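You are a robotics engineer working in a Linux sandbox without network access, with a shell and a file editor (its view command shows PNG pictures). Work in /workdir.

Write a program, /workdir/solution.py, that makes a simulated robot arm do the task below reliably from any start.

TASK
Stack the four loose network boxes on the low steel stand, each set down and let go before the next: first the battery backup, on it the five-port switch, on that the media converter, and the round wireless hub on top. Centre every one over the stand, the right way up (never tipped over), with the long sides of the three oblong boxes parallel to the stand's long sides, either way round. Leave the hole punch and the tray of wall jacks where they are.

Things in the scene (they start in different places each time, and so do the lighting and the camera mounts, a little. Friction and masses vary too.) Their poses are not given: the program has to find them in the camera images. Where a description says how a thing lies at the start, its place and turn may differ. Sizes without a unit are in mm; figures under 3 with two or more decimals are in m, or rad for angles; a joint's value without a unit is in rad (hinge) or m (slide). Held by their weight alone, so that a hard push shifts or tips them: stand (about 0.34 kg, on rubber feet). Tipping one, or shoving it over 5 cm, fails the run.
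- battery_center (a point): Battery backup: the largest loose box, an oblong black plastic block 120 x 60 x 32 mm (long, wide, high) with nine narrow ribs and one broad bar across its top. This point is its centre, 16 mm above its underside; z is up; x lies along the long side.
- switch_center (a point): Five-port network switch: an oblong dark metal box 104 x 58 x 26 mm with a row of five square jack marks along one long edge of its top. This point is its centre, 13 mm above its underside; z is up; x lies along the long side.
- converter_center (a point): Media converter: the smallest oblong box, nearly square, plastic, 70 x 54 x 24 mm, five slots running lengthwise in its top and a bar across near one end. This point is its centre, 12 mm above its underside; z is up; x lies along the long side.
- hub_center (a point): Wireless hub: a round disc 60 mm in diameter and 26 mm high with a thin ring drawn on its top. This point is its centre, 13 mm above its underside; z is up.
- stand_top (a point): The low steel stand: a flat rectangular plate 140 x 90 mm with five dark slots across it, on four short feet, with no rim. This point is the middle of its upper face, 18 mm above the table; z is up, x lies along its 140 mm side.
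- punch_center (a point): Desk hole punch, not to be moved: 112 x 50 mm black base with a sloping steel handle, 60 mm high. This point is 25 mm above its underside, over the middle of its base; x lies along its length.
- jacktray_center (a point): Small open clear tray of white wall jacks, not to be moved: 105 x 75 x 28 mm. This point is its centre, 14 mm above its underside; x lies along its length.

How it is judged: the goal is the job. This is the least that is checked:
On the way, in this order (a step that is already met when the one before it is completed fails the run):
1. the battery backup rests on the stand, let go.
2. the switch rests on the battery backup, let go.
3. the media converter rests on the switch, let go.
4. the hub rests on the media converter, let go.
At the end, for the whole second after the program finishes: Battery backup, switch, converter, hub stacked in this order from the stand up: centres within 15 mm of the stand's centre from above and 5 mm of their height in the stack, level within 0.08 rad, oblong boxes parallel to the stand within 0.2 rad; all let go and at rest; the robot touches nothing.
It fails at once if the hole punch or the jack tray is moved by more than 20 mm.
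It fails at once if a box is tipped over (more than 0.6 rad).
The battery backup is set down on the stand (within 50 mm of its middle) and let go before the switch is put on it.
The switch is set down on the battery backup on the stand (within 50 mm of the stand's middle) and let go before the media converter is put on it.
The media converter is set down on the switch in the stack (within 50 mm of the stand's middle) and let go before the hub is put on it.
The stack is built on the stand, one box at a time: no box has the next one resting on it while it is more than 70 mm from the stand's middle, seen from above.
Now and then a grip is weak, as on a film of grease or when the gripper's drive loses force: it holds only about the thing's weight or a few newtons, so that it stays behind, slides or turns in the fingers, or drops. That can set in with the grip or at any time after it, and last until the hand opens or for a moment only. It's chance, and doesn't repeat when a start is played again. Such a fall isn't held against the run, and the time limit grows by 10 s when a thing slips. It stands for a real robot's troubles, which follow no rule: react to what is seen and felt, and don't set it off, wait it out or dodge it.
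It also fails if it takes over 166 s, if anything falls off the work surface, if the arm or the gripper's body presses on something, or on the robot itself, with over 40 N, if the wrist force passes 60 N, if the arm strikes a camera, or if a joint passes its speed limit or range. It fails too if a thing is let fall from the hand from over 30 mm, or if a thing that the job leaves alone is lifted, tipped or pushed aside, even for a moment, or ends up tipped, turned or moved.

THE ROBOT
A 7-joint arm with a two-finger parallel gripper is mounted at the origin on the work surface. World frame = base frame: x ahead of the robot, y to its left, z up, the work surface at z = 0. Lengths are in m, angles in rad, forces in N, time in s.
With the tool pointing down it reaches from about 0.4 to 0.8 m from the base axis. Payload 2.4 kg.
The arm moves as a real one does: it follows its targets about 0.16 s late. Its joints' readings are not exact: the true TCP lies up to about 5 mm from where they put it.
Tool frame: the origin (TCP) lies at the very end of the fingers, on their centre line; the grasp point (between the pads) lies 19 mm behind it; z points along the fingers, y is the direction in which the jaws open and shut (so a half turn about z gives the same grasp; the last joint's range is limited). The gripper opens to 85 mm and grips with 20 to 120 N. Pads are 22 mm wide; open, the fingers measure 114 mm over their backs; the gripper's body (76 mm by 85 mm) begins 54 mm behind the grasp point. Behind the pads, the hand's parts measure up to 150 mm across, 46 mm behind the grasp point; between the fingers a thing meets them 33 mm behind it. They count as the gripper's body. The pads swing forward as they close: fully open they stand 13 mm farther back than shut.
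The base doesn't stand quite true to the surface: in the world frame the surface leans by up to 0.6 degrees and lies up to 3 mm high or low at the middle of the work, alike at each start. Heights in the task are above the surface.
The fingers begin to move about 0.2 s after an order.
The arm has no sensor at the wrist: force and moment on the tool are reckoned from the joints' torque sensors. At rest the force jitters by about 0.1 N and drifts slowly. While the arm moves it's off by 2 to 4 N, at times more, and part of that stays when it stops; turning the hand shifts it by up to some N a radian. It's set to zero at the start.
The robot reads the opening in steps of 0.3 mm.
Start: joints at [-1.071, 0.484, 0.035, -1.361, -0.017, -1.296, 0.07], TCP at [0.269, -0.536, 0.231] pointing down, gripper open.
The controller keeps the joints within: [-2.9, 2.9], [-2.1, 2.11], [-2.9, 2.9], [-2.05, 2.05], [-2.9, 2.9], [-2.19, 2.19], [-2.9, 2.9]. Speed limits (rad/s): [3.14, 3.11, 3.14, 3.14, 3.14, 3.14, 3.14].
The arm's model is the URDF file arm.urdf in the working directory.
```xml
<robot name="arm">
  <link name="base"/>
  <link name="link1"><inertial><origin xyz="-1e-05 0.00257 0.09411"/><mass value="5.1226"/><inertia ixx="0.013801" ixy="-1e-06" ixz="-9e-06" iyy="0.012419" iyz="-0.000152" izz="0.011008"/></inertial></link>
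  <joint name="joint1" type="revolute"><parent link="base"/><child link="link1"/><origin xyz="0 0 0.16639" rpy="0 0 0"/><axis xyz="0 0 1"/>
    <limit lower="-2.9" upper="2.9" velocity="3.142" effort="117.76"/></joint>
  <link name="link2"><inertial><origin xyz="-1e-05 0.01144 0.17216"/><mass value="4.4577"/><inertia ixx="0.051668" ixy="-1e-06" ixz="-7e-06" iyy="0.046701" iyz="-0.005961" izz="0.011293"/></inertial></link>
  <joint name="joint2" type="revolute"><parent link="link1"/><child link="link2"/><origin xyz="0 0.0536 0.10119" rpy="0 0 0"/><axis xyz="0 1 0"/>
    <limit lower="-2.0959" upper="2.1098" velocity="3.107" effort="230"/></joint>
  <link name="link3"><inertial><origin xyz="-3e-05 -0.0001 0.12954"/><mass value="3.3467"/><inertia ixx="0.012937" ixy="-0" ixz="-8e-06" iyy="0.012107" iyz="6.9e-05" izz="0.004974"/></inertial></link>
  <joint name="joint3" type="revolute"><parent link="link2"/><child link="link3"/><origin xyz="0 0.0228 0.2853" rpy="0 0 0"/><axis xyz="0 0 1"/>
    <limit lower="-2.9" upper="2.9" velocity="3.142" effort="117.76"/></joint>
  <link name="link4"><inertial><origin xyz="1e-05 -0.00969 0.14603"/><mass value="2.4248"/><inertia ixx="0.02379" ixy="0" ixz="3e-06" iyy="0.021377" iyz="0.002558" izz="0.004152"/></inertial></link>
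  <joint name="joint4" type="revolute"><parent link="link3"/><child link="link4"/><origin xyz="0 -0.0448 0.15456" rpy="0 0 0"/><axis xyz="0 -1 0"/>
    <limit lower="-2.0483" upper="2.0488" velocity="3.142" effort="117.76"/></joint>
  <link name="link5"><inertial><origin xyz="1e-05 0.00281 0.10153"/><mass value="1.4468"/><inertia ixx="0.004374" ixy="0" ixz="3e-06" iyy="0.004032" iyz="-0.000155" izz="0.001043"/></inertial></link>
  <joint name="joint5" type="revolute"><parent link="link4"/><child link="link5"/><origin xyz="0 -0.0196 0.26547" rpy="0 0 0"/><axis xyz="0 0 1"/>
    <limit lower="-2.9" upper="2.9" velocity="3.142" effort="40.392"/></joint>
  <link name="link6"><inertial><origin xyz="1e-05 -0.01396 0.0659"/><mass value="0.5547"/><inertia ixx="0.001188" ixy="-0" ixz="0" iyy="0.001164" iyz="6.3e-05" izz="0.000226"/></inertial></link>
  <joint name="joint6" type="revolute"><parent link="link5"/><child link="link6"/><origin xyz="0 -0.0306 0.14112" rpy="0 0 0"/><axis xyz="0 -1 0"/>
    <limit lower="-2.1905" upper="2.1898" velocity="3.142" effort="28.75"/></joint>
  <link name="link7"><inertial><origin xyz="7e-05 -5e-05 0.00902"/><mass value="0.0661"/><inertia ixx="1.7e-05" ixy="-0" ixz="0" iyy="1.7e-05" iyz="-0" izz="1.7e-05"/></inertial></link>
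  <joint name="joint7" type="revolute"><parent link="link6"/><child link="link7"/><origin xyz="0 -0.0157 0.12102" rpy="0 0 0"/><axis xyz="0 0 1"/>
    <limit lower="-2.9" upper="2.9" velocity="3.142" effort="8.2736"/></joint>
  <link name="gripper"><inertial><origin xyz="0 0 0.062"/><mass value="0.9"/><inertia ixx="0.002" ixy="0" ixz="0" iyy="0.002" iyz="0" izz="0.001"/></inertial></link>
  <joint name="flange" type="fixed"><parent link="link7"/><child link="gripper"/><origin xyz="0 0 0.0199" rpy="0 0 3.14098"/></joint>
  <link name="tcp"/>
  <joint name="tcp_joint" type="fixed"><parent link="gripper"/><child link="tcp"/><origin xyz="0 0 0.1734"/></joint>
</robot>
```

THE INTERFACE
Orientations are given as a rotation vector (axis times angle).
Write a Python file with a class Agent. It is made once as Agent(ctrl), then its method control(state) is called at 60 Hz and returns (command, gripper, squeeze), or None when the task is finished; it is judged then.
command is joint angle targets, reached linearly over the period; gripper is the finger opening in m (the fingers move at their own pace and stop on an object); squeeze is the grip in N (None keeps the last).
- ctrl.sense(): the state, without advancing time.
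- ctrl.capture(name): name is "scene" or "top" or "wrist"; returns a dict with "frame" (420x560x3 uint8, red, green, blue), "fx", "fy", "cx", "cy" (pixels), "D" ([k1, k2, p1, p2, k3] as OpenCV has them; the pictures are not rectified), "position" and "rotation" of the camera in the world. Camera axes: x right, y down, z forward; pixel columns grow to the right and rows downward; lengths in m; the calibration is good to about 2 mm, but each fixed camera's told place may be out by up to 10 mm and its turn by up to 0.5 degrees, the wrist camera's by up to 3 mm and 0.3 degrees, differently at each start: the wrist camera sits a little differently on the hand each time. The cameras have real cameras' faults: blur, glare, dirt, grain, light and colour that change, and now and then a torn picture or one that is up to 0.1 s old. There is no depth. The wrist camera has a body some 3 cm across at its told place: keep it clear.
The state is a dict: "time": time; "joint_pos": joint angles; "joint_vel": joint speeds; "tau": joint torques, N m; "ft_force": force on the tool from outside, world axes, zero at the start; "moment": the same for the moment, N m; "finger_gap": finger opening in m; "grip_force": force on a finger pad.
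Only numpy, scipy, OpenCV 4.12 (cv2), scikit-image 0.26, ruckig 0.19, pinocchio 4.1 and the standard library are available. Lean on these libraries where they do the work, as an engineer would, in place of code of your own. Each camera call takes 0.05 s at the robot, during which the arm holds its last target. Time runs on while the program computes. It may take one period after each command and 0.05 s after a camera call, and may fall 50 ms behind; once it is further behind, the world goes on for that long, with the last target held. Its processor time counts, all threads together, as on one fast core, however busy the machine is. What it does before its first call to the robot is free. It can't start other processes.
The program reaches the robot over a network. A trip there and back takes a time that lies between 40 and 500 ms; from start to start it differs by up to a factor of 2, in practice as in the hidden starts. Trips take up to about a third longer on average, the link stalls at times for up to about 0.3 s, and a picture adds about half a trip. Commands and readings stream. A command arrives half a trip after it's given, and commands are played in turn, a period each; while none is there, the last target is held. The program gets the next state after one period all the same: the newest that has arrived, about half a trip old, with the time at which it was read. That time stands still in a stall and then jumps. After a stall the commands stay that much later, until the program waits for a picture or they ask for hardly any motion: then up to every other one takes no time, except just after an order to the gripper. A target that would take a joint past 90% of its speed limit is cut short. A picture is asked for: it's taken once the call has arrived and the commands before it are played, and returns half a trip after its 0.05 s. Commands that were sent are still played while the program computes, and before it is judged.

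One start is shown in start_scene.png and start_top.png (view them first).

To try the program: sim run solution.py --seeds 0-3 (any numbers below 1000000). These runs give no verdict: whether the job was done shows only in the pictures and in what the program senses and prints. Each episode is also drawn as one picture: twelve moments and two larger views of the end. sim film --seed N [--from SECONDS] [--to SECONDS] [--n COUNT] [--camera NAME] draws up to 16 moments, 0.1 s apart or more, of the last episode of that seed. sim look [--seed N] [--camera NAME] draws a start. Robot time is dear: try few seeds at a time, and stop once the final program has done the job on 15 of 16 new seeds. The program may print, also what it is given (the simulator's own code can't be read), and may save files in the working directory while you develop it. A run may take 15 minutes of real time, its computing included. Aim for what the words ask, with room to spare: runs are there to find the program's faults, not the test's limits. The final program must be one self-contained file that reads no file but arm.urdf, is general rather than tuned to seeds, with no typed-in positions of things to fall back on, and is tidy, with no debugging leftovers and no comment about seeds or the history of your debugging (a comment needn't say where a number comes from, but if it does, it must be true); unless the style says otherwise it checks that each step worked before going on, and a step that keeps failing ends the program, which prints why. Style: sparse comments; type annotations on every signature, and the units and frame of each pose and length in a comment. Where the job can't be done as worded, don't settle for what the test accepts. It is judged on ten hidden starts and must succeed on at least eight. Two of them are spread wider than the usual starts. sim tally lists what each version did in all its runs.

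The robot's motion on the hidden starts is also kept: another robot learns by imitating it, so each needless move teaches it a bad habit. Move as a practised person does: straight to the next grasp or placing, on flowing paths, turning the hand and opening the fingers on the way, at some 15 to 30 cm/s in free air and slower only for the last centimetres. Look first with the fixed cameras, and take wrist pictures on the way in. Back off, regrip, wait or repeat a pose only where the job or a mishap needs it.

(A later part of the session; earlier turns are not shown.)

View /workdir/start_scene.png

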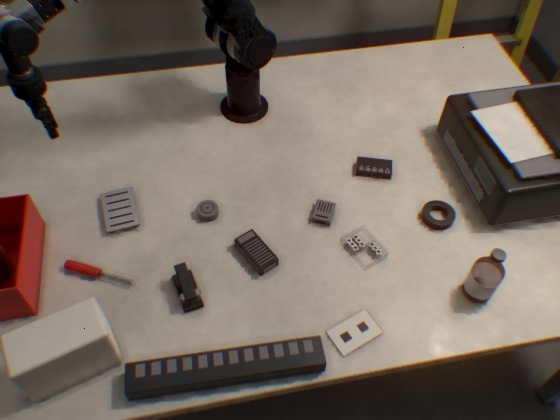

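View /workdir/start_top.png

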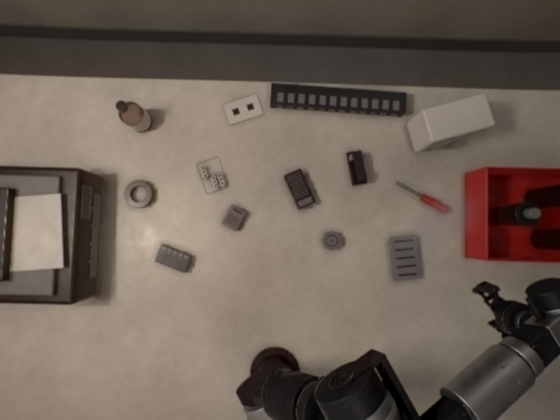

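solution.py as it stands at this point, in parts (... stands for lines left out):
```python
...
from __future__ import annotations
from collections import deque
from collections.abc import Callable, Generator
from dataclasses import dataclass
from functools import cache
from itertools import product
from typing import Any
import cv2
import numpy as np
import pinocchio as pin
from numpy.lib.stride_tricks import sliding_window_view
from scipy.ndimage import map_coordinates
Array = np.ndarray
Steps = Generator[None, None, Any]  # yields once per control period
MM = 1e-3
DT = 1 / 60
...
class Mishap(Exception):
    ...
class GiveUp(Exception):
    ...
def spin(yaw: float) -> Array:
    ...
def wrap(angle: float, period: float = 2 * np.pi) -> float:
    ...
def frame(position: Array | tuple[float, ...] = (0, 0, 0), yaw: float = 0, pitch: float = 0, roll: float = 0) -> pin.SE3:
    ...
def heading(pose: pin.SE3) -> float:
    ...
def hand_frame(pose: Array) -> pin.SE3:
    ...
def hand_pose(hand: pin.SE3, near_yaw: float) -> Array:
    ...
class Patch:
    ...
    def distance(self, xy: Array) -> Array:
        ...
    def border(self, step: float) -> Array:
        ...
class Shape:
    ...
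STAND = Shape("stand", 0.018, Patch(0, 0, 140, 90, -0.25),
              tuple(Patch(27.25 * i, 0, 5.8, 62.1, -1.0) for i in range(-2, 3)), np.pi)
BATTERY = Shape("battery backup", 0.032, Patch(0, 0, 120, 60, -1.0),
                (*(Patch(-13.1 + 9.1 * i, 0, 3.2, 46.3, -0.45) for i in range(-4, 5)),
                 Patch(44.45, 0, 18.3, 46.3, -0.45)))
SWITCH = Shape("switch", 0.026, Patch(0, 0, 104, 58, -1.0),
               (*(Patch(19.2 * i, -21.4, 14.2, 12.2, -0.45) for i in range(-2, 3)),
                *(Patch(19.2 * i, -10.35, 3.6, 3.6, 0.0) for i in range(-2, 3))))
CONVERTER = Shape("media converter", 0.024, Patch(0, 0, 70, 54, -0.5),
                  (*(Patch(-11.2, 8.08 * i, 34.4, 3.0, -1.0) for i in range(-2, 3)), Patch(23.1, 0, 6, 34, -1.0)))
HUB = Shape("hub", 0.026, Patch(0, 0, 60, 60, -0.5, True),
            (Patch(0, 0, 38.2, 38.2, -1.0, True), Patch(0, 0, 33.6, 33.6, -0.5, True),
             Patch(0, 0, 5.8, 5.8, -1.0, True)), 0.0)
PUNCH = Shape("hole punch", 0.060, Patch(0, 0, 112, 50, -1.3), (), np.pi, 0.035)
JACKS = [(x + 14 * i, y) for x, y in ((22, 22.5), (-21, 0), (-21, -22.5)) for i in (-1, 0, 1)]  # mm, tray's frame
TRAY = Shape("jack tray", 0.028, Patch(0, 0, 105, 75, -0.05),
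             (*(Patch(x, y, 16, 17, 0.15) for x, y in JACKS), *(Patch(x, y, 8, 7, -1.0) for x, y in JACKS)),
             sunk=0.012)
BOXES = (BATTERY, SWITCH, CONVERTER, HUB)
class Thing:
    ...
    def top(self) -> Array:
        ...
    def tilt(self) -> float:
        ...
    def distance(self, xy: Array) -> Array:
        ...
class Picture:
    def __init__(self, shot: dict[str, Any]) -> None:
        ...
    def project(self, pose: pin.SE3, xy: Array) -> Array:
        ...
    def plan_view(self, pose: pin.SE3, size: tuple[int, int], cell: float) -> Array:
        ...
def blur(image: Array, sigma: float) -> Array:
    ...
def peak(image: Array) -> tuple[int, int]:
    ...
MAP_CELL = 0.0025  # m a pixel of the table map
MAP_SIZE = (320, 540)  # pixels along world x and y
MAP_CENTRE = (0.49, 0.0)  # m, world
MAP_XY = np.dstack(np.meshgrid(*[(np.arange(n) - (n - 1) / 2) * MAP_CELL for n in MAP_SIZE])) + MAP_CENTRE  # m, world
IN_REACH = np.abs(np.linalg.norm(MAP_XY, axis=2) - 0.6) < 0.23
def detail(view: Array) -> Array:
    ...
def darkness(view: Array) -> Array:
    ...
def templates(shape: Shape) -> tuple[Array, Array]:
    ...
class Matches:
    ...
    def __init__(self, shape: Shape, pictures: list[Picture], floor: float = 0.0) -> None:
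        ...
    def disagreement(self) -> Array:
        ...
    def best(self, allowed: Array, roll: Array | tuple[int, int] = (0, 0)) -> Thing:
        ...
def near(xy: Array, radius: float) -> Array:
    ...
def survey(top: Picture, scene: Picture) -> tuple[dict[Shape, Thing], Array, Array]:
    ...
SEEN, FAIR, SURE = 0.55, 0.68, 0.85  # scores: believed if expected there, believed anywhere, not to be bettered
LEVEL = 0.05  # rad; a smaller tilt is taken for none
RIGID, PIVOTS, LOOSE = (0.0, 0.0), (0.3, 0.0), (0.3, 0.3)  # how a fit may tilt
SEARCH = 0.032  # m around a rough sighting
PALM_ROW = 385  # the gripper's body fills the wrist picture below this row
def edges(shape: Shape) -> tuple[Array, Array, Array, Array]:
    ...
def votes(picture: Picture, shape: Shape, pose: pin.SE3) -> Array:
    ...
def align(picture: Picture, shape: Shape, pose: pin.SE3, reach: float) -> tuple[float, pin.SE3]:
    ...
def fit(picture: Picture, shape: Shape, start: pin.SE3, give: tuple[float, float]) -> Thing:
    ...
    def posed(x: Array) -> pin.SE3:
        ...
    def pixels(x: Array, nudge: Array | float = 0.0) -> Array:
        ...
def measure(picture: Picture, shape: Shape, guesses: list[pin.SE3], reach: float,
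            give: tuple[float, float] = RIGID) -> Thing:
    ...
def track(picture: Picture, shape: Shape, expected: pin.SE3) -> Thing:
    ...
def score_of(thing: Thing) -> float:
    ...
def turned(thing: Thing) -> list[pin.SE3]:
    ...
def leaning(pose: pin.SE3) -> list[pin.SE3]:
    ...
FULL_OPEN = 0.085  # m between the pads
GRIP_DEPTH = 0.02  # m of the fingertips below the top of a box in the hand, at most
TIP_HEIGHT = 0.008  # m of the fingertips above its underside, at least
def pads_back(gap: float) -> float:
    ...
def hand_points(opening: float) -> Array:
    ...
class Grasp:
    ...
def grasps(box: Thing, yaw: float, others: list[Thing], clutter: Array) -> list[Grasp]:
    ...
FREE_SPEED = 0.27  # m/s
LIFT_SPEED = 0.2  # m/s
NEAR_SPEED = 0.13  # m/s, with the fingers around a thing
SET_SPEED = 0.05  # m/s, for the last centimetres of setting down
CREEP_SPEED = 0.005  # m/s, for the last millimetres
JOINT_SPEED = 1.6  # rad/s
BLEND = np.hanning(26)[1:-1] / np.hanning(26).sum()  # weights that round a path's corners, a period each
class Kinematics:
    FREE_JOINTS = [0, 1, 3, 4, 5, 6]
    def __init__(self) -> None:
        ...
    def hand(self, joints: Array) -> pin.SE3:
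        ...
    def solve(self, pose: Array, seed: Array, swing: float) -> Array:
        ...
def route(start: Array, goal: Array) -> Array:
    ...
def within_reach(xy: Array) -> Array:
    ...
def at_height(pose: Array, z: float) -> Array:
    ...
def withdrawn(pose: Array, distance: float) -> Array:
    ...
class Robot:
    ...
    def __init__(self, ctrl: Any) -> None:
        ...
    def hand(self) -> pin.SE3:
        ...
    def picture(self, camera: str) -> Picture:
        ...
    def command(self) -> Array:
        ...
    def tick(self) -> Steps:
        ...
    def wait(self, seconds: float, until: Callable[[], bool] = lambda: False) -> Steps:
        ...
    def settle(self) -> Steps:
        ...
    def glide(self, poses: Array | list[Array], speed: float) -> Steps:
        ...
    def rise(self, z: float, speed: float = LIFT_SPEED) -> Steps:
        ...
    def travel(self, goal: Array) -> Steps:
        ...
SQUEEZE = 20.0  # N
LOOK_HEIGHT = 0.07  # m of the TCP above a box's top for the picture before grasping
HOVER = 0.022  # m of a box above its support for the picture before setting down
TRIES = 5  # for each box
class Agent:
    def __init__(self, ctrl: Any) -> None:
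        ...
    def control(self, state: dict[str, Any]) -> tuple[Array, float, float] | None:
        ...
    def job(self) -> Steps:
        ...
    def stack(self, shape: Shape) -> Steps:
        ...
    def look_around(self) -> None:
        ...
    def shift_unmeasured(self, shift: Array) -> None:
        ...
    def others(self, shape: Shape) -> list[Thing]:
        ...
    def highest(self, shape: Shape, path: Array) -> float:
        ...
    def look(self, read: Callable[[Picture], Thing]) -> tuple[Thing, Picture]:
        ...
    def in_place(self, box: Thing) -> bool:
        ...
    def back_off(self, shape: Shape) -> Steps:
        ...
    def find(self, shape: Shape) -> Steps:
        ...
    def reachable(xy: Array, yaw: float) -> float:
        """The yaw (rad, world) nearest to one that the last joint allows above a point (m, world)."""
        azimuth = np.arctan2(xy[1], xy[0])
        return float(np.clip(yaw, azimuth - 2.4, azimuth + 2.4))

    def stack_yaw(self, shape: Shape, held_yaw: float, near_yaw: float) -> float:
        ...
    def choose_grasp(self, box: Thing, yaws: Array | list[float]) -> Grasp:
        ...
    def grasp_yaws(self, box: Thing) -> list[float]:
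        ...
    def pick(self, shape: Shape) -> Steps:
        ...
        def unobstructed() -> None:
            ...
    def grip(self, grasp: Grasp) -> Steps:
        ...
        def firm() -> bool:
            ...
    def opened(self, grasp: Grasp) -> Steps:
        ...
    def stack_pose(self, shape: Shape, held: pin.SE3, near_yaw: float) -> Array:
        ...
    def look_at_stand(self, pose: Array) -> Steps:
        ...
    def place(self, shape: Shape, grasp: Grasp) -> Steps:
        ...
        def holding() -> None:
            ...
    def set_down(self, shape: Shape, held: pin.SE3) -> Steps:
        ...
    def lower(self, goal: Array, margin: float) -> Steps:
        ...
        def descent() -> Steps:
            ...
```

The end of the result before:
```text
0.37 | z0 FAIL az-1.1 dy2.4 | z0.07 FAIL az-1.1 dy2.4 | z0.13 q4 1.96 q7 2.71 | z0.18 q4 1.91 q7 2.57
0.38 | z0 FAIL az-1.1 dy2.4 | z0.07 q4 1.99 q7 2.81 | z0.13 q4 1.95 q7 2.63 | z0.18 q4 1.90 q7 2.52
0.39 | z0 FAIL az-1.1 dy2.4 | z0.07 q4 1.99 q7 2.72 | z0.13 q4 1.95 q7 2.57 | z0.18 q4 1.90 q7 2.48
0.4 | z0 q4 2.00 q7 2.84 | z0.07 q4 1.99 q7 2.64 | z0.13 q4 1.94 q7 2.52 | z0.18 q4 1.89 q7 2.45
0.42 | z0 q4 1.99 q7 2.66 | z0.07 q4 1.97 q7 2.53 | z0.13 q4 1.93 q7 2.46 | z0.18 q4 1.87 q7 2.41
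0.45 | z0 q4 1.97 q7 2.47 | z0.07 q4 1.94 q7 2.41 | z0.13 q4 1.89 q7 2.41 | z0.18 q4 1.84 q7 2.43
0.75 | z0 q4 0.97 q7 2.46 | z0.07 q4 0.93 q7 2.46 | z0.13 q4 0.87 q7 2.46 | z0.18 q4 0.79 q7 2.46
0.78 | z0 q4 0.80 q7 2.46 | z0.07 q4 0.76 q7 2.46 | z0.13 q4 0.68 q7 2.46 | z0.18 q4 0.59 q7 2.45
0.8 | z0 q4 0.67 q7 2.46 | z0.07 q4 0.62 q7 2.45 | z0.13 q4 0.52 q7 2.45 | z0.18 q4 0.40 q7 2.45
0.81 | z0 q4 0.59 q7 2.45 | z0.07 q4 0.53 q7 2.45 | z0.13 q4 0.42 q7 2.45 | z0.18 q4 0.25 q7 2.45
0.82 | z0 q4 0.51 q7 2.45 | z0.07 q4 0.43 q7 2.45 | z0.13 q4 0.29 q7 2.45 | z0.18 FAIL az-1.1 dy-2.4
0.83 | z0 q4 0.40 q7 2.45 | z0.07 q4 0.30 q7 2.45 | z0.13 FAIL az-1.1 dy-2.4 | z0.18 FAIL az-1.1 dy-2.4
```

```bash
cd /workdir; sed -i 's/azimuth - 2.4, azimuth + 2.4/azimuth - 2.2, azimuth + 2.2/' solution.py; awk 'length>120{print FILENAME": "FNR}' solution.py; sed -n '300,900p' solution.py | head -330
```

```bash
cd /workdir; sed -n '630,1000p' solution.py
```

```text
solution.py: 47
solution.py: 392
        if shape is BATTERY:  # its ribs also match a rib further on
            _, things[shape].pose = max((align(top, shape, guess, 0.028) for guess in turned(things[shape])),
                                        key=lambda match: match[0])
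        apart = np.minimum(apart, things[shape].distance(MAP_XY))
    view = blur(top.plan_view(frame(MAP_CENTRE + (0.02,)), MAP_SIZE, MAP_CELL), 1.0)
    dark = darkness(view)
    small = (dark > 0.6) & (apart > 0.015) & (apart < 0.07)
    bulky = (view + dark < np.median(view) - 0.7) & (apart > 0.03) & (apart < 0.12)
    clutter = np.dstack([MAP_XY, np.where(bulky, 0.25, 0.025)])[::2, ::2][(small | bulky)[::2, ::2]]
    return things, clutter, roll


# ---------------------------------------------------------------- fine measurement with the wrist camera

SEEN, FAIR, SURE = 0.55, 0.68, 0.85  # scores: believed if expected there, believed anywhere, not to be bettered
LEVEL = 0.05  # rad; a smaller tilt is taken for none
RIGID, PIVOTS, LOOSE = (0.0, 0.0), (0.3, 0.0), (0.3, 0.3)  # how a fit may tilt
SEARCH = 0.032  # m around a rough sighting
PALM_ROW = 385  # the gripper's body fills the wrist picture below this row


@cache
def edges(shape: Shape) -> tuple[Array, Array, Array, Array]:
    """Edge points (m, thing's frame), normals, signs of the step in brightness (0 on the outline), and kinds."""
    rim = shape.body.border(4.0)
    rows, signs, kinds = [rim], [0] * len(rim), list(np.abs(rim[:, 2]) > 0.7)
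    sizes = [(patch.length, patch.width) for patch in shape.marks]
    for patch, size in zip(shape.marks, sizes):
        rows.append(patch.border(5.0))
        signs += [1 if patch.tone < shape.body.tone else -1] * len(rows[-1])
        kinds += [2 + sizes.index(size)] * len(rows[-1])
    points = np.vstack(rows)
    return points[:, :2] * MM, points[:, 2:], np.array(signs), np.array(kinds, int)


def votes(picture: Picture, shape: Shape, pose: pin.SE3) -> Array:
    """Weights of the edge points at a pose (world): 0 out of view, else summing to 1 for outline and for marks.

    Each kind of edge has the same say, or a row of like ribs would outvote the bar and the ends that fix its place.
    """
    points, _, signs, kinds = edges(shape)
    pixels = picture.project(pose, points)
    in_view = (pixels.min(1) > 5) & (pixels[:, 0] < picture.grey.shape[1] - 5) & (pixels[:, 1] < PALM_ROW)
    visible = np.bincount(kinds, in_view)[kinds]
    weights = in_view * (visible > 0.3 * np.bincount(kinds)[kinds]) / np.maximum(visible, 1)
    return weights / np.maximum(1.0, np.where(signs, weights[signs != 0].sum(), weights[signs == 0].sum()))


def align(picture: Picture, shape: Shape, pose: pin.SE3, reach: float) -> tuple[float, pin.SE3]:
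    """Slide a pose (world) by up to reach (m) in its own plane to where its edges match best; gives score and pose."""
    points, normals, signs, _ = edges(shape)
    radius = round(reach / MM)
    half = np.ceil(np.abs(points).max(0) / MM).astype(int) + radius + 2
    view = blur(picture.plan_view(pose, tuple(2 * half + 1), MM), 0.8)
    slopes = [cv2.Sobel(view, cv2.CV_32F, *order, scale=1 / 8) for order in ((1, 0), (0, 1))]
    size = np.sqrt(slopes[0] ** 2 + slopes[1] ** 2 + 0.02 ** 2)
    columns, rows = (np.round(points / MM).astype(int) + half - radius).T
    windows = sliding_window_view(np.stack(slopes) / size, (2 * radius + 1,) * 2, axis=(1, 2))
    marks, outline = np.zeros((2, *windows.shape[-2:]), np.float32)
    weights = votes(picture, shape, pose).tolist()
    for row, column, (nx, ny), sign, weight in zip(rows, columns, normals.tolist(), signs.tolist(), weights):
        along = cv2.addWeighted(windows[0, row, column], nx, windows[1, row, column], ny, 0)
        if sign:
            marks += weight * sign * along
        else:
            outline += weight * along * along
    # Glare can turn the marks' contrast round.
    score = np.maximum(marks, -0.6 * marks) + outline
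    cell = peak(score)
    return float(score[cell]), pose * frame(((cell[1] - radius) * MM, (cell[0] - radius) * MM, 0))


def fit(picture: Picture, shape: Shape, start: pin.SE3, give: tuple[float, float]) -> Thing:
    """Fit the edges from a close start (world); give (rad) is how far it may tilt about and across the jaws' axis."""
    points, normals, signs, _ = edges(shape)
    outline = signs == 0
    vote = votes(picture, shape, start)
    grey = blur(picture.grey, 0.7)
    axes = frame(yaw=heading(start.actInv(picture.pose))).rotation
    # Shift (m), tilts and turn (rad), then how much larger (m) outline and marks look than they are.
    spread = np.array([0.02, 0.02, 0.02, *give, 0.3 if shape.period else 0.0, 0.001, 0.0003]) + 1e-5

    def posed(x: Array) -> pin.SE3:
        return start * pin.SE3(pin.exp3(axes @ x[3:6]), x[:3].copy())

    def pixels(x: Array, nudge: Array | float = 0.0) -> Array:
        return picture.project(posed(x), points + normals * (outline * x[6] + signs * x[7])[:, None] + nudge)

    x = np.zeros(8)
    for span in (6, 4, 3, 2):
        at = pixels(x)
        across = (pixels(x, normals @ spin(np.pi / 2) * MM) - at) @ spin(np.pi / 2)
        across *= (np.sign(np.sum(across * (pixels(x, normals * MM) - at), 1)) / np.linalg.norm(across, axis=1))[:, None]
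        offsets = np.arange(-span - 1, span + 1.1, 0.5)
        line = at[:, None] + offsets[:, None] * across[:, None]
        profile = map_coordinates(grey, [line[..., 1], line[..., 0]], order=1, mode="nearest")
        slope = (profile[:, 2:] - profile[:, :-2]) / profile.mean(1, keepdims=True)
        offsets = offsets[1:-1]
        contrast = np.sign(signs @ slope[:, np.abs(offsets) <= 1].mean(1))
        slope = np.where(outline[:, None], np.abs(slope), contrast * signs[:, None] * slope)
        before, middle, after = slope[:, :-2], slope[:, 1:-1], slope[:, 2:]
        crest = (middle >= before) & (middle > after) & (middle > 0.012)
        best = (crest * middle * np.exp(-(offsets[1:-1] / span) ** 2)).argmax(1)
        before, middle, after, found = (a[np.arange(len(best)), best] for a in (before, middle, after, crest))
        shift = offsets[1:-1][best] + 0.25 * (after - before) / np.maximum(2 * middle - before - after, 1e-6)
        found &= vote > 0
        if found.sum() < 20:
            return Thing(shape, start)
        # The rounded outline is a poor guide to distance, so it counts for little beside the marks.
        weight = np.where(outline, 0.15, 1.0) * np.minimum(1.0, middle / 0.04) * found
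        gain = np.stack([np.sum((pixels(x + 1e-6 * axis) - at) * across, 1) / 1e-6 for axis in np.eye(8)], 1)
        step, stiffness = np.zeros(8), (0.3 / spread) ** 2
        for tolerance in span * np.array([1.0, 0.5, 0.25, 0.2, 0.2]):
            trusted = gain.T * weight ** 2 / (1 + ((gain @ step - shift) / tolerance) ** 2)
            step = np.linalg.solve(trusted @ gain + np.diag(stiffness), trusted @ shift - stiffness * x)
        x = x + step

    # The score: do the marks' edges run the right way, and is the outline there?
    at = pixels(x).T[::-1]
    gradient = np.stack([map_coordinates(cv2.Sobel(grey, cv2.CV_32F, *order, scale=1 / 8) / grey, at, order=1)
                         for order in ((1, 0), (0, 1))], 1)
    agreement = signs * np.sum(gradient * across, 1) / np.sqrt(np.sum(gradient ** 2, 1) + 0.015 ** 2)
    on_edge = found & (np.abs(gain @ step - shift) < 1.5)
    marks, rim = max(vote @ agreement, -0.7 * vote @ agreement), vote @ (on_edge & outline)
    # Glare can hide the marks; then a whole outline at the expected distance will do.
    score = max(0.7 * marks + 0.3 * rim, 0.65 * rim * (abs(x[2]) < 0.007))
    return Thing(shape, posed(x), float(score), measured=True)


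def measure(picture: Picture, shape: Shape, guesses: list[pin.SE3], reach: float,
            give: tuple[float, float] = RIGID) -> Thing:
    """The best fit within reach (m) of any of some guessed poses (world); give as for fit."""
    starts = sorted((align(picture, shape, guess, reach) for guess in guesses), key=lambda start: -start[0])
    best = Thing(shape, guesses[0])
    for _, start in starts[:4]:
        if best.score < SURE:
            best = max(best, fit(picture, shape, start, give), key=score_of)
    if give != RIGID and best.tilt < LEVEL:
        return fit(picture, shape, frame(best.top, heading(best.pose)), RIGID)
    return best


def track(picture: Picture, shape: Shape, expected: pin.SE3) -> Thing:
    """Measure a box between the fingers: at its expected pose (world) or, failing that, slid or turned from it."""
    box = measure(picture, shape, [expected], 0.004, PIVOTS)
    stayed = np.linalg.norm(box.top - expected.translation) < 0.004 and box.tilt < LEVEL
    if stayed and box.score > FAIR:
        return box
    jaws = frame(yaw=heading(expected.actInv(picture.pose)))
    slipped = [expected * frame((0, 0, -drop)) * jaws * frame(roll=tilt) * jaws.inverse()
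               for drop in (0.0, 0.006, 0.012) for tilt in np.arange(-3, 4) * 0.15]
    moved = measure(picture, shape, slipped, 0.015, PIVOTS)
    return moved if moved.score > box.score + 0.05 * stayed else box


def score_of(thing: Thing) -> float:
    return thing.score


def turned(thing: Thing) -> list[pin.SE3]:
    """The poses (world) that a rough sighting leaves open: a little turned, and either way round."""
    if not thing.shape.period:
        return [thing.pose]
    return [thing.pose * frame(yaw=flip + turn)
            for flip in np.arange(0, thing.shape.period, np.pi) for turn in (-0.09, 0, 0.09)]


def leaning(pose: pin.SE3) -> list[pin.SE3]:
    """Poses (world) around one, either way round, for a box that may have come to rest askew."""
    tilts = [(0.0, 0.0), (0.25, 0.0), (-0.25, 0.0), (0.0, 0.3), (0.0, -0.3)]
    return [pose * frame((0, 0, 0.012 * bool(pitch or roll)), flip, pitch, roll)
            for pitch, roll in tilts for flip in (0.0, np.pi)]


# ---------------------------------------------------------------- choosing a grasp

FULL_OPEN = 0.085  # m between the pads
GRIP_DEPTH = 0.02  # m of the fingertips below the top of a box in the hand, at most
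TIP_HEIGHT = 0.008  # m of the fingertips above its underside, at least


def pads_back(gap: float) -> float:
    """How far (m) the fingertips stand behind the TCP at an opening (m)."""
    return 0.0569 - float(np.sqrt(0.05715 ** 2 - (gap / 2 - 0.0049) ** 2))


@cache
def hand_points(opening: float) -> Array:
    """Points (m, hand frame) on the undersides of the fingers, knuckles, body and camera at an opening (m)."""
    inner = opening / 2
    parts = ((0.0, 0.011, inner, inner + 0.0145, pads_back(opening) - 0.003),
             (0.0, 0.014, inner, inner + 0.022, 0.05), (0.0, 0.020, inner, 0.075, 0.059),
             (0.0, 0.038, 0.0, 0.043, 0.07), (0.074, 0.016, 0.0, 0.03, 0.125))
    return np.array([(x + dx, side * y, z) for x, half, y0, y1, z in parts for side in (-1, 1)
                     for dx in np.linspace(-half, half, 4) for y in np.linspace(y0, y1, 3)])


@dataclass
class Grasp:
    pose: Array  # hand pose
    opening: float  # m between the pads on the way down
    width: float  # m between the pads when holding
    cost: float


def grasps(box: Thing, yaw: float, others: list[Thing], clutter: Array) -> list[Grasp]:
    """Ways to take a box with the hand near a yaw (rad, world), costed by their room; clutter as from survey."""
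    body = box.shape.body
    turn = wrap(yaw - heading(box.pose))
    turn = round(turn / (np.pi / 2)) * np.pi / 2 if box.shape.period else turn
    crosswise = not body.disc and abs(np.sin(turn)) > 0.5
    length, width = np.array([body.length, body.width])[::-1 if crosswise else 1] * MM
    clutter = clutter[np.linalg.norm(clutter[:, :2] - box.top[:2], axis=1) < 0.13]
    others = [thing for thing in others if thing.distance(box.top[:2]) < 0.13]
    depth = min(GRIP_DEPTH, box.shape.height - TIP_HEIGHT) + pads_back(width)
    floor = box.top[2] - box.shape.height
    if floor < 0.008 and box.tilt < LEVEL:  # on the table, whose height the arm knows about as well as the camera does
        depth += 0.6 * floor
    shifts = [shift for shift in np.arange(-3, 4) * 0.008 if abs(shift) <= max(0.0, length / 2 - 0.026)]
    result = []
    rises = (0.0, 0.004, 0.008) if box.tilt > LEVEL else (0.0,)
    for shift, play, rise in product([0.0] if body.disc else shifts, (0.022, 0.015, 0.01), rises):
        opening = min(FULL_OPEN, width + play)
        side = (opening - width) / 2
        pose = hand_pose(box.pose * frame(yaw=turn) * frame((shift, 0, rise - depth)), yaw)
        hand = hand_frame(pose)
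        points = hand_points(opening) @ hand.rotation.T + hand.translation
        room = min((thing.distance(points[points[:, 2] < thing.top[2] + 0.004, :2]).min(initial=1.0)
                    for thing in others), default=1.0)
        gaps = np.linalg.norm(points[:, None, :2] - clutter[:, :2], axis=2)
        spare = gaps[points[:, None, 2] < clutter[:, 2]].min(initial=1.0)
        cost = (1.5 * max(0.0, 0.009 - room) + 4 * max(0.0, 0.003 - room) + 4 * max(0.0, 0.003 - points[:, 2].min())
                + max(0.0, 0.009 - spare) + max(0.0, 0.011 - side) + 3 * max(0.0, 0.0075 - side)
                + 0.2 * abs(shift) + 0.5 * rise + 0.003 * crosswise)
        result.append(Grasp(pose, opening, width, cost))
    return result


# ---------------------------------------------------------------- motion

FREE_SPEED = 0.27  # m/s
LIFT_SPEED = 0.2  # m/s
NEAR_SPEED = 0.13  # m/s, with the fingers around a thing
SET_SPEED = 0.05  # m/s, for the last centimetres of setting down
CREEP_SPEED = 0.005  # m/s, for the last millimetres
JOINT_SPEED = 1.6  # rad/s
BLEND = np.hanning(26)[1:-1] / np.hanning(26).sum()  # weights that round a path's corners, a period each


class Kinematics:
    FREE_JOINTS = [0, 1, 3, 4, 5, 6]

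    def __init__(self) -> None:
        self.model = pin.buildModelFromUrdf("arm.urdf")
        self.data = self.model.createData()
        self.tcp = self.model.getFrameId("tcp")
        self.flip = frame(roll=np.pi)

    def hand(self, joints: Array) -> pin.SE3:
        """The hand frame (m, world) at some joint angles (rad)."""
        pin.framesForwardKinematics(self.model, self.data, np.asarray(joints, float))
        return self.data.oMf[self.tcp] * self.flip

    def solve(self, pose: Array, seed: Array, swing: float) -> Array:
        """Joint angles (rad) near seed for a hand pose; swing (rad) is joint 3's angle away from the base."""
        goal = hand_frame(pose) * self.flip
        joints = seed.copy()
        # Close to the base the elbow swings aside, which keeps joint 4 off its limit.
        joints[2] = swing - 0.63 * (max(0.0, 0.52 - np.hypot(*pose[:2])) / 0.12) ** 2
        for _ in range(10):
            jacobian = pin.computeFrameJacobian(self.model, self.data, joints, self.tcp, pin.LOCAL_WORLD_ALIGNED)
            now = pin.updateFramePlacement(self.model, self.data, self.tcp)
            error = np.r_[goal.translation - now.translation, pin.log3(goal.rotation @ now.rotation.T)]
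            if np.abs(error).max() < 1e-6 and np.all(np.abs(joints) < self.model.upperPositionLimit - 0.01):
                return joints
            joints[self.FREE_JOINTS] += np.linalg.solve(jacobian[:, self.FREE_JOINTS], error)
        raise GiveUp(f"the arm cannot reach {np.round(pose, 3)}")


def route(start: Array, goal: Array) -> Array:
    """Hand poses along the straight line between two, bent outwards where it would pass too near the base."""
    poses = np.linspace(start, goal, 16)
    radius = np.linalg.norm(poses[:, :2], axis=1)
    poses[:, :2] *= np.maximum(1.0, min(0.46, radius[0], radius[-1]) / radius)[:, None]
    return poses


def within_reach(xy: Array) -> Array:
    """The nearest point (m, world) over which the hand can hover in comfort."""
    radius = np.linalg.norm(xy)
    return xy * np.clip(radius, 0.39, 0.8) / radius


def at_height(pose: Array, z: float) -> Array:
    """A hand pose moved up or down to z (m, world)."""
    return np.r_[pose[:2], z, pose[3:]]


def withdrawn(pose: Array, distance: float) -> Array:
    """A hand pose moved back along the fingers by distance (m)."""
    return np.r_[hand_frame(pose).act(np.array([0, 0, distance])), pose[3:]]


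class Robot:
    """Streams smooth motion: the commanded pose is a moving average of a lead pose that runs along straight lines."""

    def __init__(self, ctrl: Any) -> None:
        self.kinematics = Kinematics()
        self.ctrl = ctrl
        self.state: dict[str, Any] = ctrl.sense()
        self.joints = np.array(self.state["joint_pos"], float)
        self.lead_joints = self.joints.copy()
        self.swing = float(self.joints[2])
        self.lead = hand_pose(self.kinematics.hand(self.joints), 0.0)
        self.trail = deque([self.lead] * len(BLEND), maxlen=len(BLEND))
        self.opening = FULL_OPEN  # m
        self.watch: Callable[[], None] | None = None  # called every period; may raise Mishap
        self.mount = self.hand().actInv(self.picture("wrist").pose)  # the wrist camera in the hand frame, m

    def hand(self) -> pin.SE3:
        """The hand frame (m, world) as last read."""
        return self.kinematics.hand(self.state["joint_pos"])

    def picture(self, camera: str) -> Picture:
        return Picture(self.ctrl.capture(camera))

    def command(self) -> Array:
        self.trail.append(self.lead)
        self.joints = self.kinematics.solve(BLEND @ np.array(self.trail), self.joints, self.swing)
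        return self.joints
```

```text

    def tick(self) -> Steps:
        yield
        if self.watch:
            self.watch()

    def wait(self, seconds: float, until: Callable[[], bool] = lambda: False) -> Steps:
        """Hold for some seconds or until a condition is met; gives whether it was."""
        for _ in range(round(seconds / DT)):
            if until():
                return True
            yield from self.tick()
        return until()

    def settle(self) -> Steps:
        """Let the commanded pose catch up with the lead."""
        yield from self.wait(len(BLEND) * DT)

    def glide(self, poses: Array | list[Array], speed: float) -> Steps:
        """Run the lead through hand poses at speed (m/s), or slower where a joint would be hurried."""
        time_left = DT
        for goal in poses:
            joints = self.kinematics.solve(goal, self.lead_joints, self.swing)
            duration = max(np.linalg.norm((goal - self.lead)[:3]) / speed,
                           np.abs(joints - self.lead_joints).max() / JOINT_SPEED)
            while duration > time_left:
                share = time_left / duration
                self.lead = self.lead + share * (goal - self.lead)
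                self.lead_joints = self.lead_joints + share * (joints - self.lead_joints)
                duration, time_left = duration - time_left, DT
                yield from self.tick()
            self.lead, self.lead_joints, time_left = goal, joints, time_left - duration

    def rise(self, z: float, speed: float = LIFT_SPEED) -> Steps:
        """Go straight up to z (m, world) unless already there."""
        yield from self.glide([at_height(self.lead, max(z, self.lead[2]))], speed)

    def travel(self, goal: Array) -> Steps:
        """Go to a hand pose through free air."""
        yield from self.glide(route(self.lead, goal), FREE_SPEED)


# ---------------------------------------------------------------- the job

SQUEEZE = 20.0  # N
LOOK_HEIGHT = 0.07  # m of the TCP above a box's top for the picture before grasping
HOVER = 0.022  # m of a box above its support for the picture before setting down
TRIES = 5  # for each box


class Agent:
    def __init__(self, ctrl: Any) -> None:
        for shape in (STAND, *BOXES, PUNCH, TRAY):
            templates(shape)
            edges(shape)
        self.robot = Robot(ctrl)
        self.things: dict[Shape, Thing] = {}
        self.clutter = np.zeros((0, 3))  # m, world, as from survey
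        self.roll = np.zeros(2, int)  # map cells between the two fixed cameras
        self.bias = np.zeros(2)  # m, world: from where the top camera sees a thing to where it is
        self.support = STAND
        self.lost_at = np.zeros(2)  # m, world: where the box in work was last seen or felt
        self.open_to = FULL_OPEN  # m: the opening that frees it
        self.steps = self.job()

    def control(self, state: dict[str, Any]) -> tuple[Array, float, float] | None:
        self.robot.state = state
        try:
            next(self.steps)
            return self.robot.command(), self.robot.opening, SQUEEZE
        except StopIteration:
            print("done: all four boxes are stacked")
        except GiveUp as reason:
            print(f"stopped: {reason}")
        return None

    def job(self) -> Steps:
        self.look_around()
        for shape in BOXES:
            yield from self.stack(shape)
            self.things[STAND].measured = True  # the stack stays where it was begun
            self.support = shape
        yield from self.robot.rise(self.things[self.support].top[2] + 0.05)
        yield from self.robot.settle()

    def stack(self, shape: Shape) -> Steps:
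        """Put one box on the stack, finding it again and starting over after a mishap."""
        for attempt in range(TRIES):
            try:
                if attempt:
                    yield from self.find(shape)
                    box = self.things[shape]
                    if self.in_place(box):
                        top = np.r_[box.top[:2], self.things[self.support].top[2] + shape.height]
                        box.pose = frame(top, heading(box.pose))
                        return
                grasp = yield from self.pick(shape)
                yield from self.place(shape, grasp)
                return
            except Mishap as mishap:
                self.robot.watch = None
                print(f"{self.robot.state['time']:.1f} s, {shape.name}: {mishap}")
        yield from self.back_off(shape)
        yield from self.robot.settle()
        raise GiveUp(f"the {shape.name} could not be stacked in {TRIES} tries")

    # ------------------------------------------------------------ what is where

    def look_around(self) -> None:
        """Find everything with the fixed cameras, taking new pictures while the stand or a box is in doubt."""
        for _ in range(3):
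            self.things, self.clutter, self.roll = survey(self.robot.picture("top"), self.robot.picture("scene"))
            if self.things[STAND].score > 0.5 and min(self.things[shape].score for shape in BOXES) > 0.35:
                break
        if self.things[STAND].score < 0.4:
            raise GiveUp("the fixed cameras do not show the stand")
        self.shift_unmeasured(-self.roll[::-1] * MAP_CELL / 2)  # halfway between the two cameras

    def shift_unmeasured(self, shift: Array) -> None:
        """Move by shift (m, world xy) all that only the fixed cameras have seen."""
        self.bias = self.bias + shift
        self.clutter = self.clutter + [*shift, 0]
        for thing in self.things.values():
            if not thing.measured:
                thing.pose = frame((*shift, 0)) * thing.pose

    def others(self, shape: Shape) -> list[Thing]:
        return [thing for thing in self.things.values() if thing.shape is not shape]

    def highest(self, shape: Shape, path: Array) -> float:
        """The top (m, world) of the tallest other thing that the hand passes on a path of hand poses."""
        return max([0.035, *(thing.top[2] for thing in self.others(shape) if thing.distance(path[:, :2]).min() < 0.09)])

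    def look(self, read: Callable[[Picture], Thing]) -> tuple[Thing, Picture]:
        """Read a thing from a wrist picture, taking a second picture if the first is poor."""
        picture = self.robot.picture("wrist")
        thing = read(picture)
        if thing.score < SEEN:
            picture = self.robot.picture("wrist")
            thing = read(picture)
        return thing, picture

    def in_place(self, box: Thing) -> bool:
        stand = self.things[STAND]
        return bool(np.linalg.norm((box.top - stand.top)[:2]) < 0.008 and box.tilt < 0.08
                    and abs(box.top[2] - self.things[self.support].top[2] - box.shape.height) < 0.005
                    and (box.shape.body.disc or abs(wrap(heading(box.pose) - heading(stand.pose), np.pi)) < 0.1))

    def back_off(self, shape: Shape) -> Steps:
        """Let go of whatever is between the fingers and lift them clear."""
        robot = self.robot
        robot.opening = self.open_to
        yield from robot.rise(self.highest(shape, route(robot.lead, np.r_[self.lost_at, robot.lead[2:]])) + 0.05)

    def find(self, shape: Shape) -> Steps:
        """Look for a box with the wrist camera where it was lost, then where the fixed cameras suggest."""
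        robot = self.robot
        yield from self.back_off(shape)
        allowed = IN_REACH.copy()
        for attempt in range(3):
            if attempt:
                allowed &= ~near(self.lost_at - self.bias, 0.03)
                for thing in self.others(shape):
                    allowed &= ~(thing.measured & (thing.distance(MAP_XY + self.bias) < 0))
                sighting = Matches(shape, [robot.picture("top"), robot.picture("scene")]).best(allowed, self.roll)
                self.lost_at = sighting.top[:2] + self.bias
            above = np.r_[within_reach(self.lost_at), 0.0, self.reachable(self.lost_at, robot.lead[3]), 0.0, 0.0]
            above[2] = max(0.12, self.highest(shape, route(robot.lead, above)) + 0.05)
            yield from robot.rise(above[2] - 0.03)
            yield from robot.travel(above)
            yield from robot.settle()
            picture = robot.picture("wrist")
            floors = {0.0, *(round(thing.top[2], 2) for thing in self.others(shape)
                             if thing.distance(self.lost_at) < 0.08)}
            best = Thing(shape, frame())
            for floor in sorted(floors, reverse=True):
                if best.score < SURE:
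                    rough = Matches(shape, [picture], floor).best(near(self.lost_at, 0.15))
                    best = max(best, measure(picture, shape, leaning(rough.pose), SEARCH, LOOSE), key=score_of)
            if best.score >= (SEEN if attempt else FAIR):
                self.things[shape] = best
                return
        raise GiveUp(f"the {shape.name} cannot be found lying the right way up")

    # ------------------------------------------------------------ picking

    @staticmethod
    def reachable(xy: Array, yaw: float) -> float:
        """The yaw (rad, world) nearest to one that the last joint allows above a point (m, world)."""
        azimuth = np.arctan2(xy[1], xy[0])
        return float(np.clip(yaw, azimuth - 2.2, azimuth + 2.2))

    def stack_yaw(self, shape: Shape, held_yaw: float, near_yaw: float) -> float:
        """The hand's yaw (rad, world) for setting down a box that lies at held_yaw (rad) in the hand frame."""
        stand = self.things[STAND]
        if shape.body.disc:
            return self.reachable(stand.top, near_yaw)
        yaw = near_yaw + wrap(heading(stand.pose) - held_yaw - near_yaw, np.pi)
        return yaw + np.pi * np.sign(self.reachable(stand.top, yaw) - yaw)

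    def choose_grasp(self, box: Thing, yaws: Array | list[float]) -> Grasp:
        """The grasp at one of some yaws (rad, world) with the most room and the least turning."""
        options = []
        for yaw in yaws:
            carry = self.stack_yaw(box.shape, heading(box.pose) - yaw, yaw) - yaw
            wrist = yaw - np.arctan2(box.top[1], box.top[0])
            effort = abs(yaw - self.robot.lead[3]) + abs(carry) + max(0.0, abs(wrist) - 1.2)
            options += [(grasp.cost + 0.002 * effort, grasp)
                        for grasp in grasps(box, yaw, self.others(box.shape), self.clutter)]
        return min(options, key=lambda option: option[0])[1]

    def grasp_yaws(self, box: Thing) -> list[float]:
        """The hand's yaws (rad, world) at which the jaws fit a box."""
        body = box.shape.body
        if body.disc:
            yaws = self.robot.lead[3] + np.arange(-6, 7) * np.pi / 12
        else:
            yaws = heading(box.pose) + np.arange(-4, 5) * (np.pi / 2 if body.length * MM < FULL_OPEN else np.pi)
        return [yaw for yaw in yaws if self.reachable(box.top, yaw) == yaw]

    def pick(self, shape: Shape) -> Steps:
        """Take a box where it lies; gives the grasp."""
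        robot, box = self.robot, self.things[shape]
        grasp = self.choose_grasp(box, self.grasp_yaws(box))
        clear = self.highest(shape, route(robot.lead, grasp.pose)) + 0.02
        yield from robot.rise(clear)
        robot.opening = grasp.opening
        yield from robot.travel(withdrawn(grasp.pose, max(clear, box.top[2] + LOOK_HEIGHT) - grasp.pose[2]))
        yield from robot.settle()
        self.lost_at = box.top[:2]
        give = LOOSE if box.tilt > LEVEL else RIGID
        seen, picture = self.look(lambda picture: measure(picture, shape, turned(box), SEARCH, give))
        if seen.score < SEEN:
            if not box.measured:
                raise Mishap("it is not where it was seen")
            seen = box  # it has just been measured from higher up
        if not box.measured:
            self.shift_unmeasured((seen.top - box.top)[:2])
        self.things[shape], self.lost_at = seen, seen.top[:2]
        if seen.tilt > 0.6:
            raise GiveUp(f"the {shape.name} has tipped over")
        stand = self.things[STAND]
        if not stand.measured and np.linalg.norm(stand.top - seen.top) < 0.17:
            stand = measure(picture, STAND, turned(stand), 0.02)
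            if stand.score > SURE:
                self.things[STAND] = stand

        grasp = self.choose_grasp(seen, [grasp.pose[3]])
        robot.opening = self.open_to = grasp.opening
        resting = robot.state["ft_force"][2]

        def unobstructed() -> None:
            if robot.state["ft_force"][2] > resting + 12:
                raise Mishap("the fingers met something on the way down")

        robot.watch = unobstructed
        yield from robot.glide([withdrawn(grasp.pose, 0.05)], LIFT_SPEED)
        yield from robot.glide([grasp.pose], NEAR_SPEED)
        yield from robot.wait(0.25)
        robot.watch = None
        yield from self.grip(grasp)
        return grasp

    def grip(self, grasp: Grasp) -> Steps:
        """Close the fingers on a box, and again if they don't press properly."""
        robot = self.robot

        def firm() -> bool:
            return robot.state["grip_force"] > 0.6 * SQUEEZE

        for _ in range(3):
            robot.opening = grasp.width - 0.012
            yield from robot.wait(2.0, lambda: robot.state["finger_gap"] < grasp.width + 0.002)
            yield from robot.wait(0.6, firm)
            if abs(robot.state["finger_gap"] - grasp.width) > 0.004:
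                raise Mishap(f"the fingers closed to {robot.state['finger_gap'] / MM:.0f} mm")
            if firm():
                return
            print(f"{robot.state['time']:.1f} s: weak grip, gripping again")
            robot.opening = grasp.opening
            yield from self.opened(grasp)
        raise Mishap("the grip stays weak")

    def opened(self, grasp: Grasp) -> Steps:
        """Wait for the fingers to come off the box."""
        if not (yield from self.robot.wait(2.0, lambda: self.robot.state["finger_gap"] > grasp.width + 0.006)):
            raise GiveUp("the gripper does not open")

    # ------------------------------------------------------------ placing

    def stack_pose(self, shape: Shape, held: pin.SE3, near_yaw: float) -> Array:
        """The hand pose at which a box, held at a pose (m, hand frame), rests centred on the stack."""
        yaw = self.stack_yaw(shape, heading(held), near_yaw)
        pitch = -np.arctan2(held.rotation[0, 2], held.rotation[2, 2])
        top = np.r_[self.things[STAND].top[:2], self.things[self.support].top[2] + shape.height]
        return np.r_[top - frame(yaw=yaw, pitch=pitch).act(held.translation), yaw, pitch, 0.0]

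    def look_at_stand(self, pose: Array) -> Steps:
        """Measure the stand from just beside it on the way to a hand pose over it, where the load doesn't hide it."""
        robot, stand = self.robot, self.things[STAND]
        along, across = (robot.lead - pose)[:2] @ spin(pose[3])
        on_line = np.clip(along * 0.1 / max(abs(across), 0.1), -0.05, 0.02)
        spots = [pose[:2] + spin(pose[3]) @ [ahead, np.copysign(0.1, side * across)]
                 for side in (1, -1) for ahead in (on_line, 0.02, -0.05)]
        spot = min(spots, key=lambda xy: round(float(np.linalg.norm(xy - within_reach(xy))), 2))
        yield from robot.travel(np.r_[within_reach(spot), pose[2:]])
        yield from robot.settle()
        yield from robot.wait(0.1)
        seen, _ = self.look(lambda picture: measure(picture, STAND, turned(stand), SEARCH))
        if seen.score >= SEEN:
            self.things[STAND] = seen
        else:
            print("the wrist camera does not show the stand; going by the fixed cameras")

    def place(self, shape: Shape, grasp: Grasp) -> Steps:
        """Carry the box in the hand to the stack, set it down, let go and check it."""
        robot = self.robot
        held = hand_frame(grasp.pose).actInv(self.things[shape].pose)
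        held = frame(held.translation, heading(held))  # closing squares it up with the pads

        def holding() -> None:
            if robot.state["finger_gap"] < grasp.width - 0.006:
                raise Mishap("it slipped out of the fingers")
            self.lost_at = robot.hand().translation[:2]

        robot.watch = holding
        goal = self.stack_pose(shape, held, robot.lead[3])
        underside = shape.height - held.translation[2]  # m below the TCP
        cruise = max(self.highest(shape, route(robot.lead, goal)) + 0.03 + underside, robot.lead[2] + 0.015)
        yield from robot.rise(cruise)
        if not self.things[STAND].measured:
            yield from self.look_at_stand(at_height(goal, cruise))
            goal = self.stack_pose(shape, held, robot.lead[3])
        yield from robot.travel(at_height(goal, cruise))
        yield from robot.glide([at_height(goal, goal[2] + HOVER)], LIFT_SPEED)
        yield from robot.settle()
        held = yield from self.set_down(shape, held)
        robot.watch = None
        robot.opening = grasp.opening
        yield from robot.wait(0.3)
        expected = frame(robot.hand().act(held.translation), robot.lead[3] + heading(held))
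        seen, _ = self.look(lambda picture: track(picture, shape, expected))
        yield from self.opened(grasp)
        if seen.score < SEEN or not self.in_place(seen):
            raise Mishap("it does not sit squarely on the stack")
        self.things[shape] = seen

    def set_down(self, shape: Shape, held: pin.SE3) -> Steps:
        """Measure how a box is held and lower it onto the stack; takes and gives its pose (m, hand frame)."""
        robot = self.robot
        to_hand = robot.mount.inverse()
        for _ in range(3):
            seen, picture = self.look(lambda picture: track(picture, shape, picture.pose * to_hand * held))
            support = self.things[self.support]
            # The stand is measured from further off than the boxes on it, so its height is less sure.
            margin = 0.008 if not support.measured else 0.003 if support.shape is STAND else 0.0015
            if seen.score >= SEEN:
                held = (picture.pose * to_hand).actInv(seen.pose)
            else:
                margin = HOVER - 0.005
            if (yield from self.lower(self.stack_pose(shape, held, robot.lead[3]), margin)):
                break
            yield from robot.settle()
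        return held

    def lower(self, goal: Array, margin: float) -> Steps:
        """Go down to a margin (m) above the hand pose where the load should land, then creep until it is felt to.

        Gives False if it stopped because the load shifted in the fingers.
        """
        robot = self.robot
```

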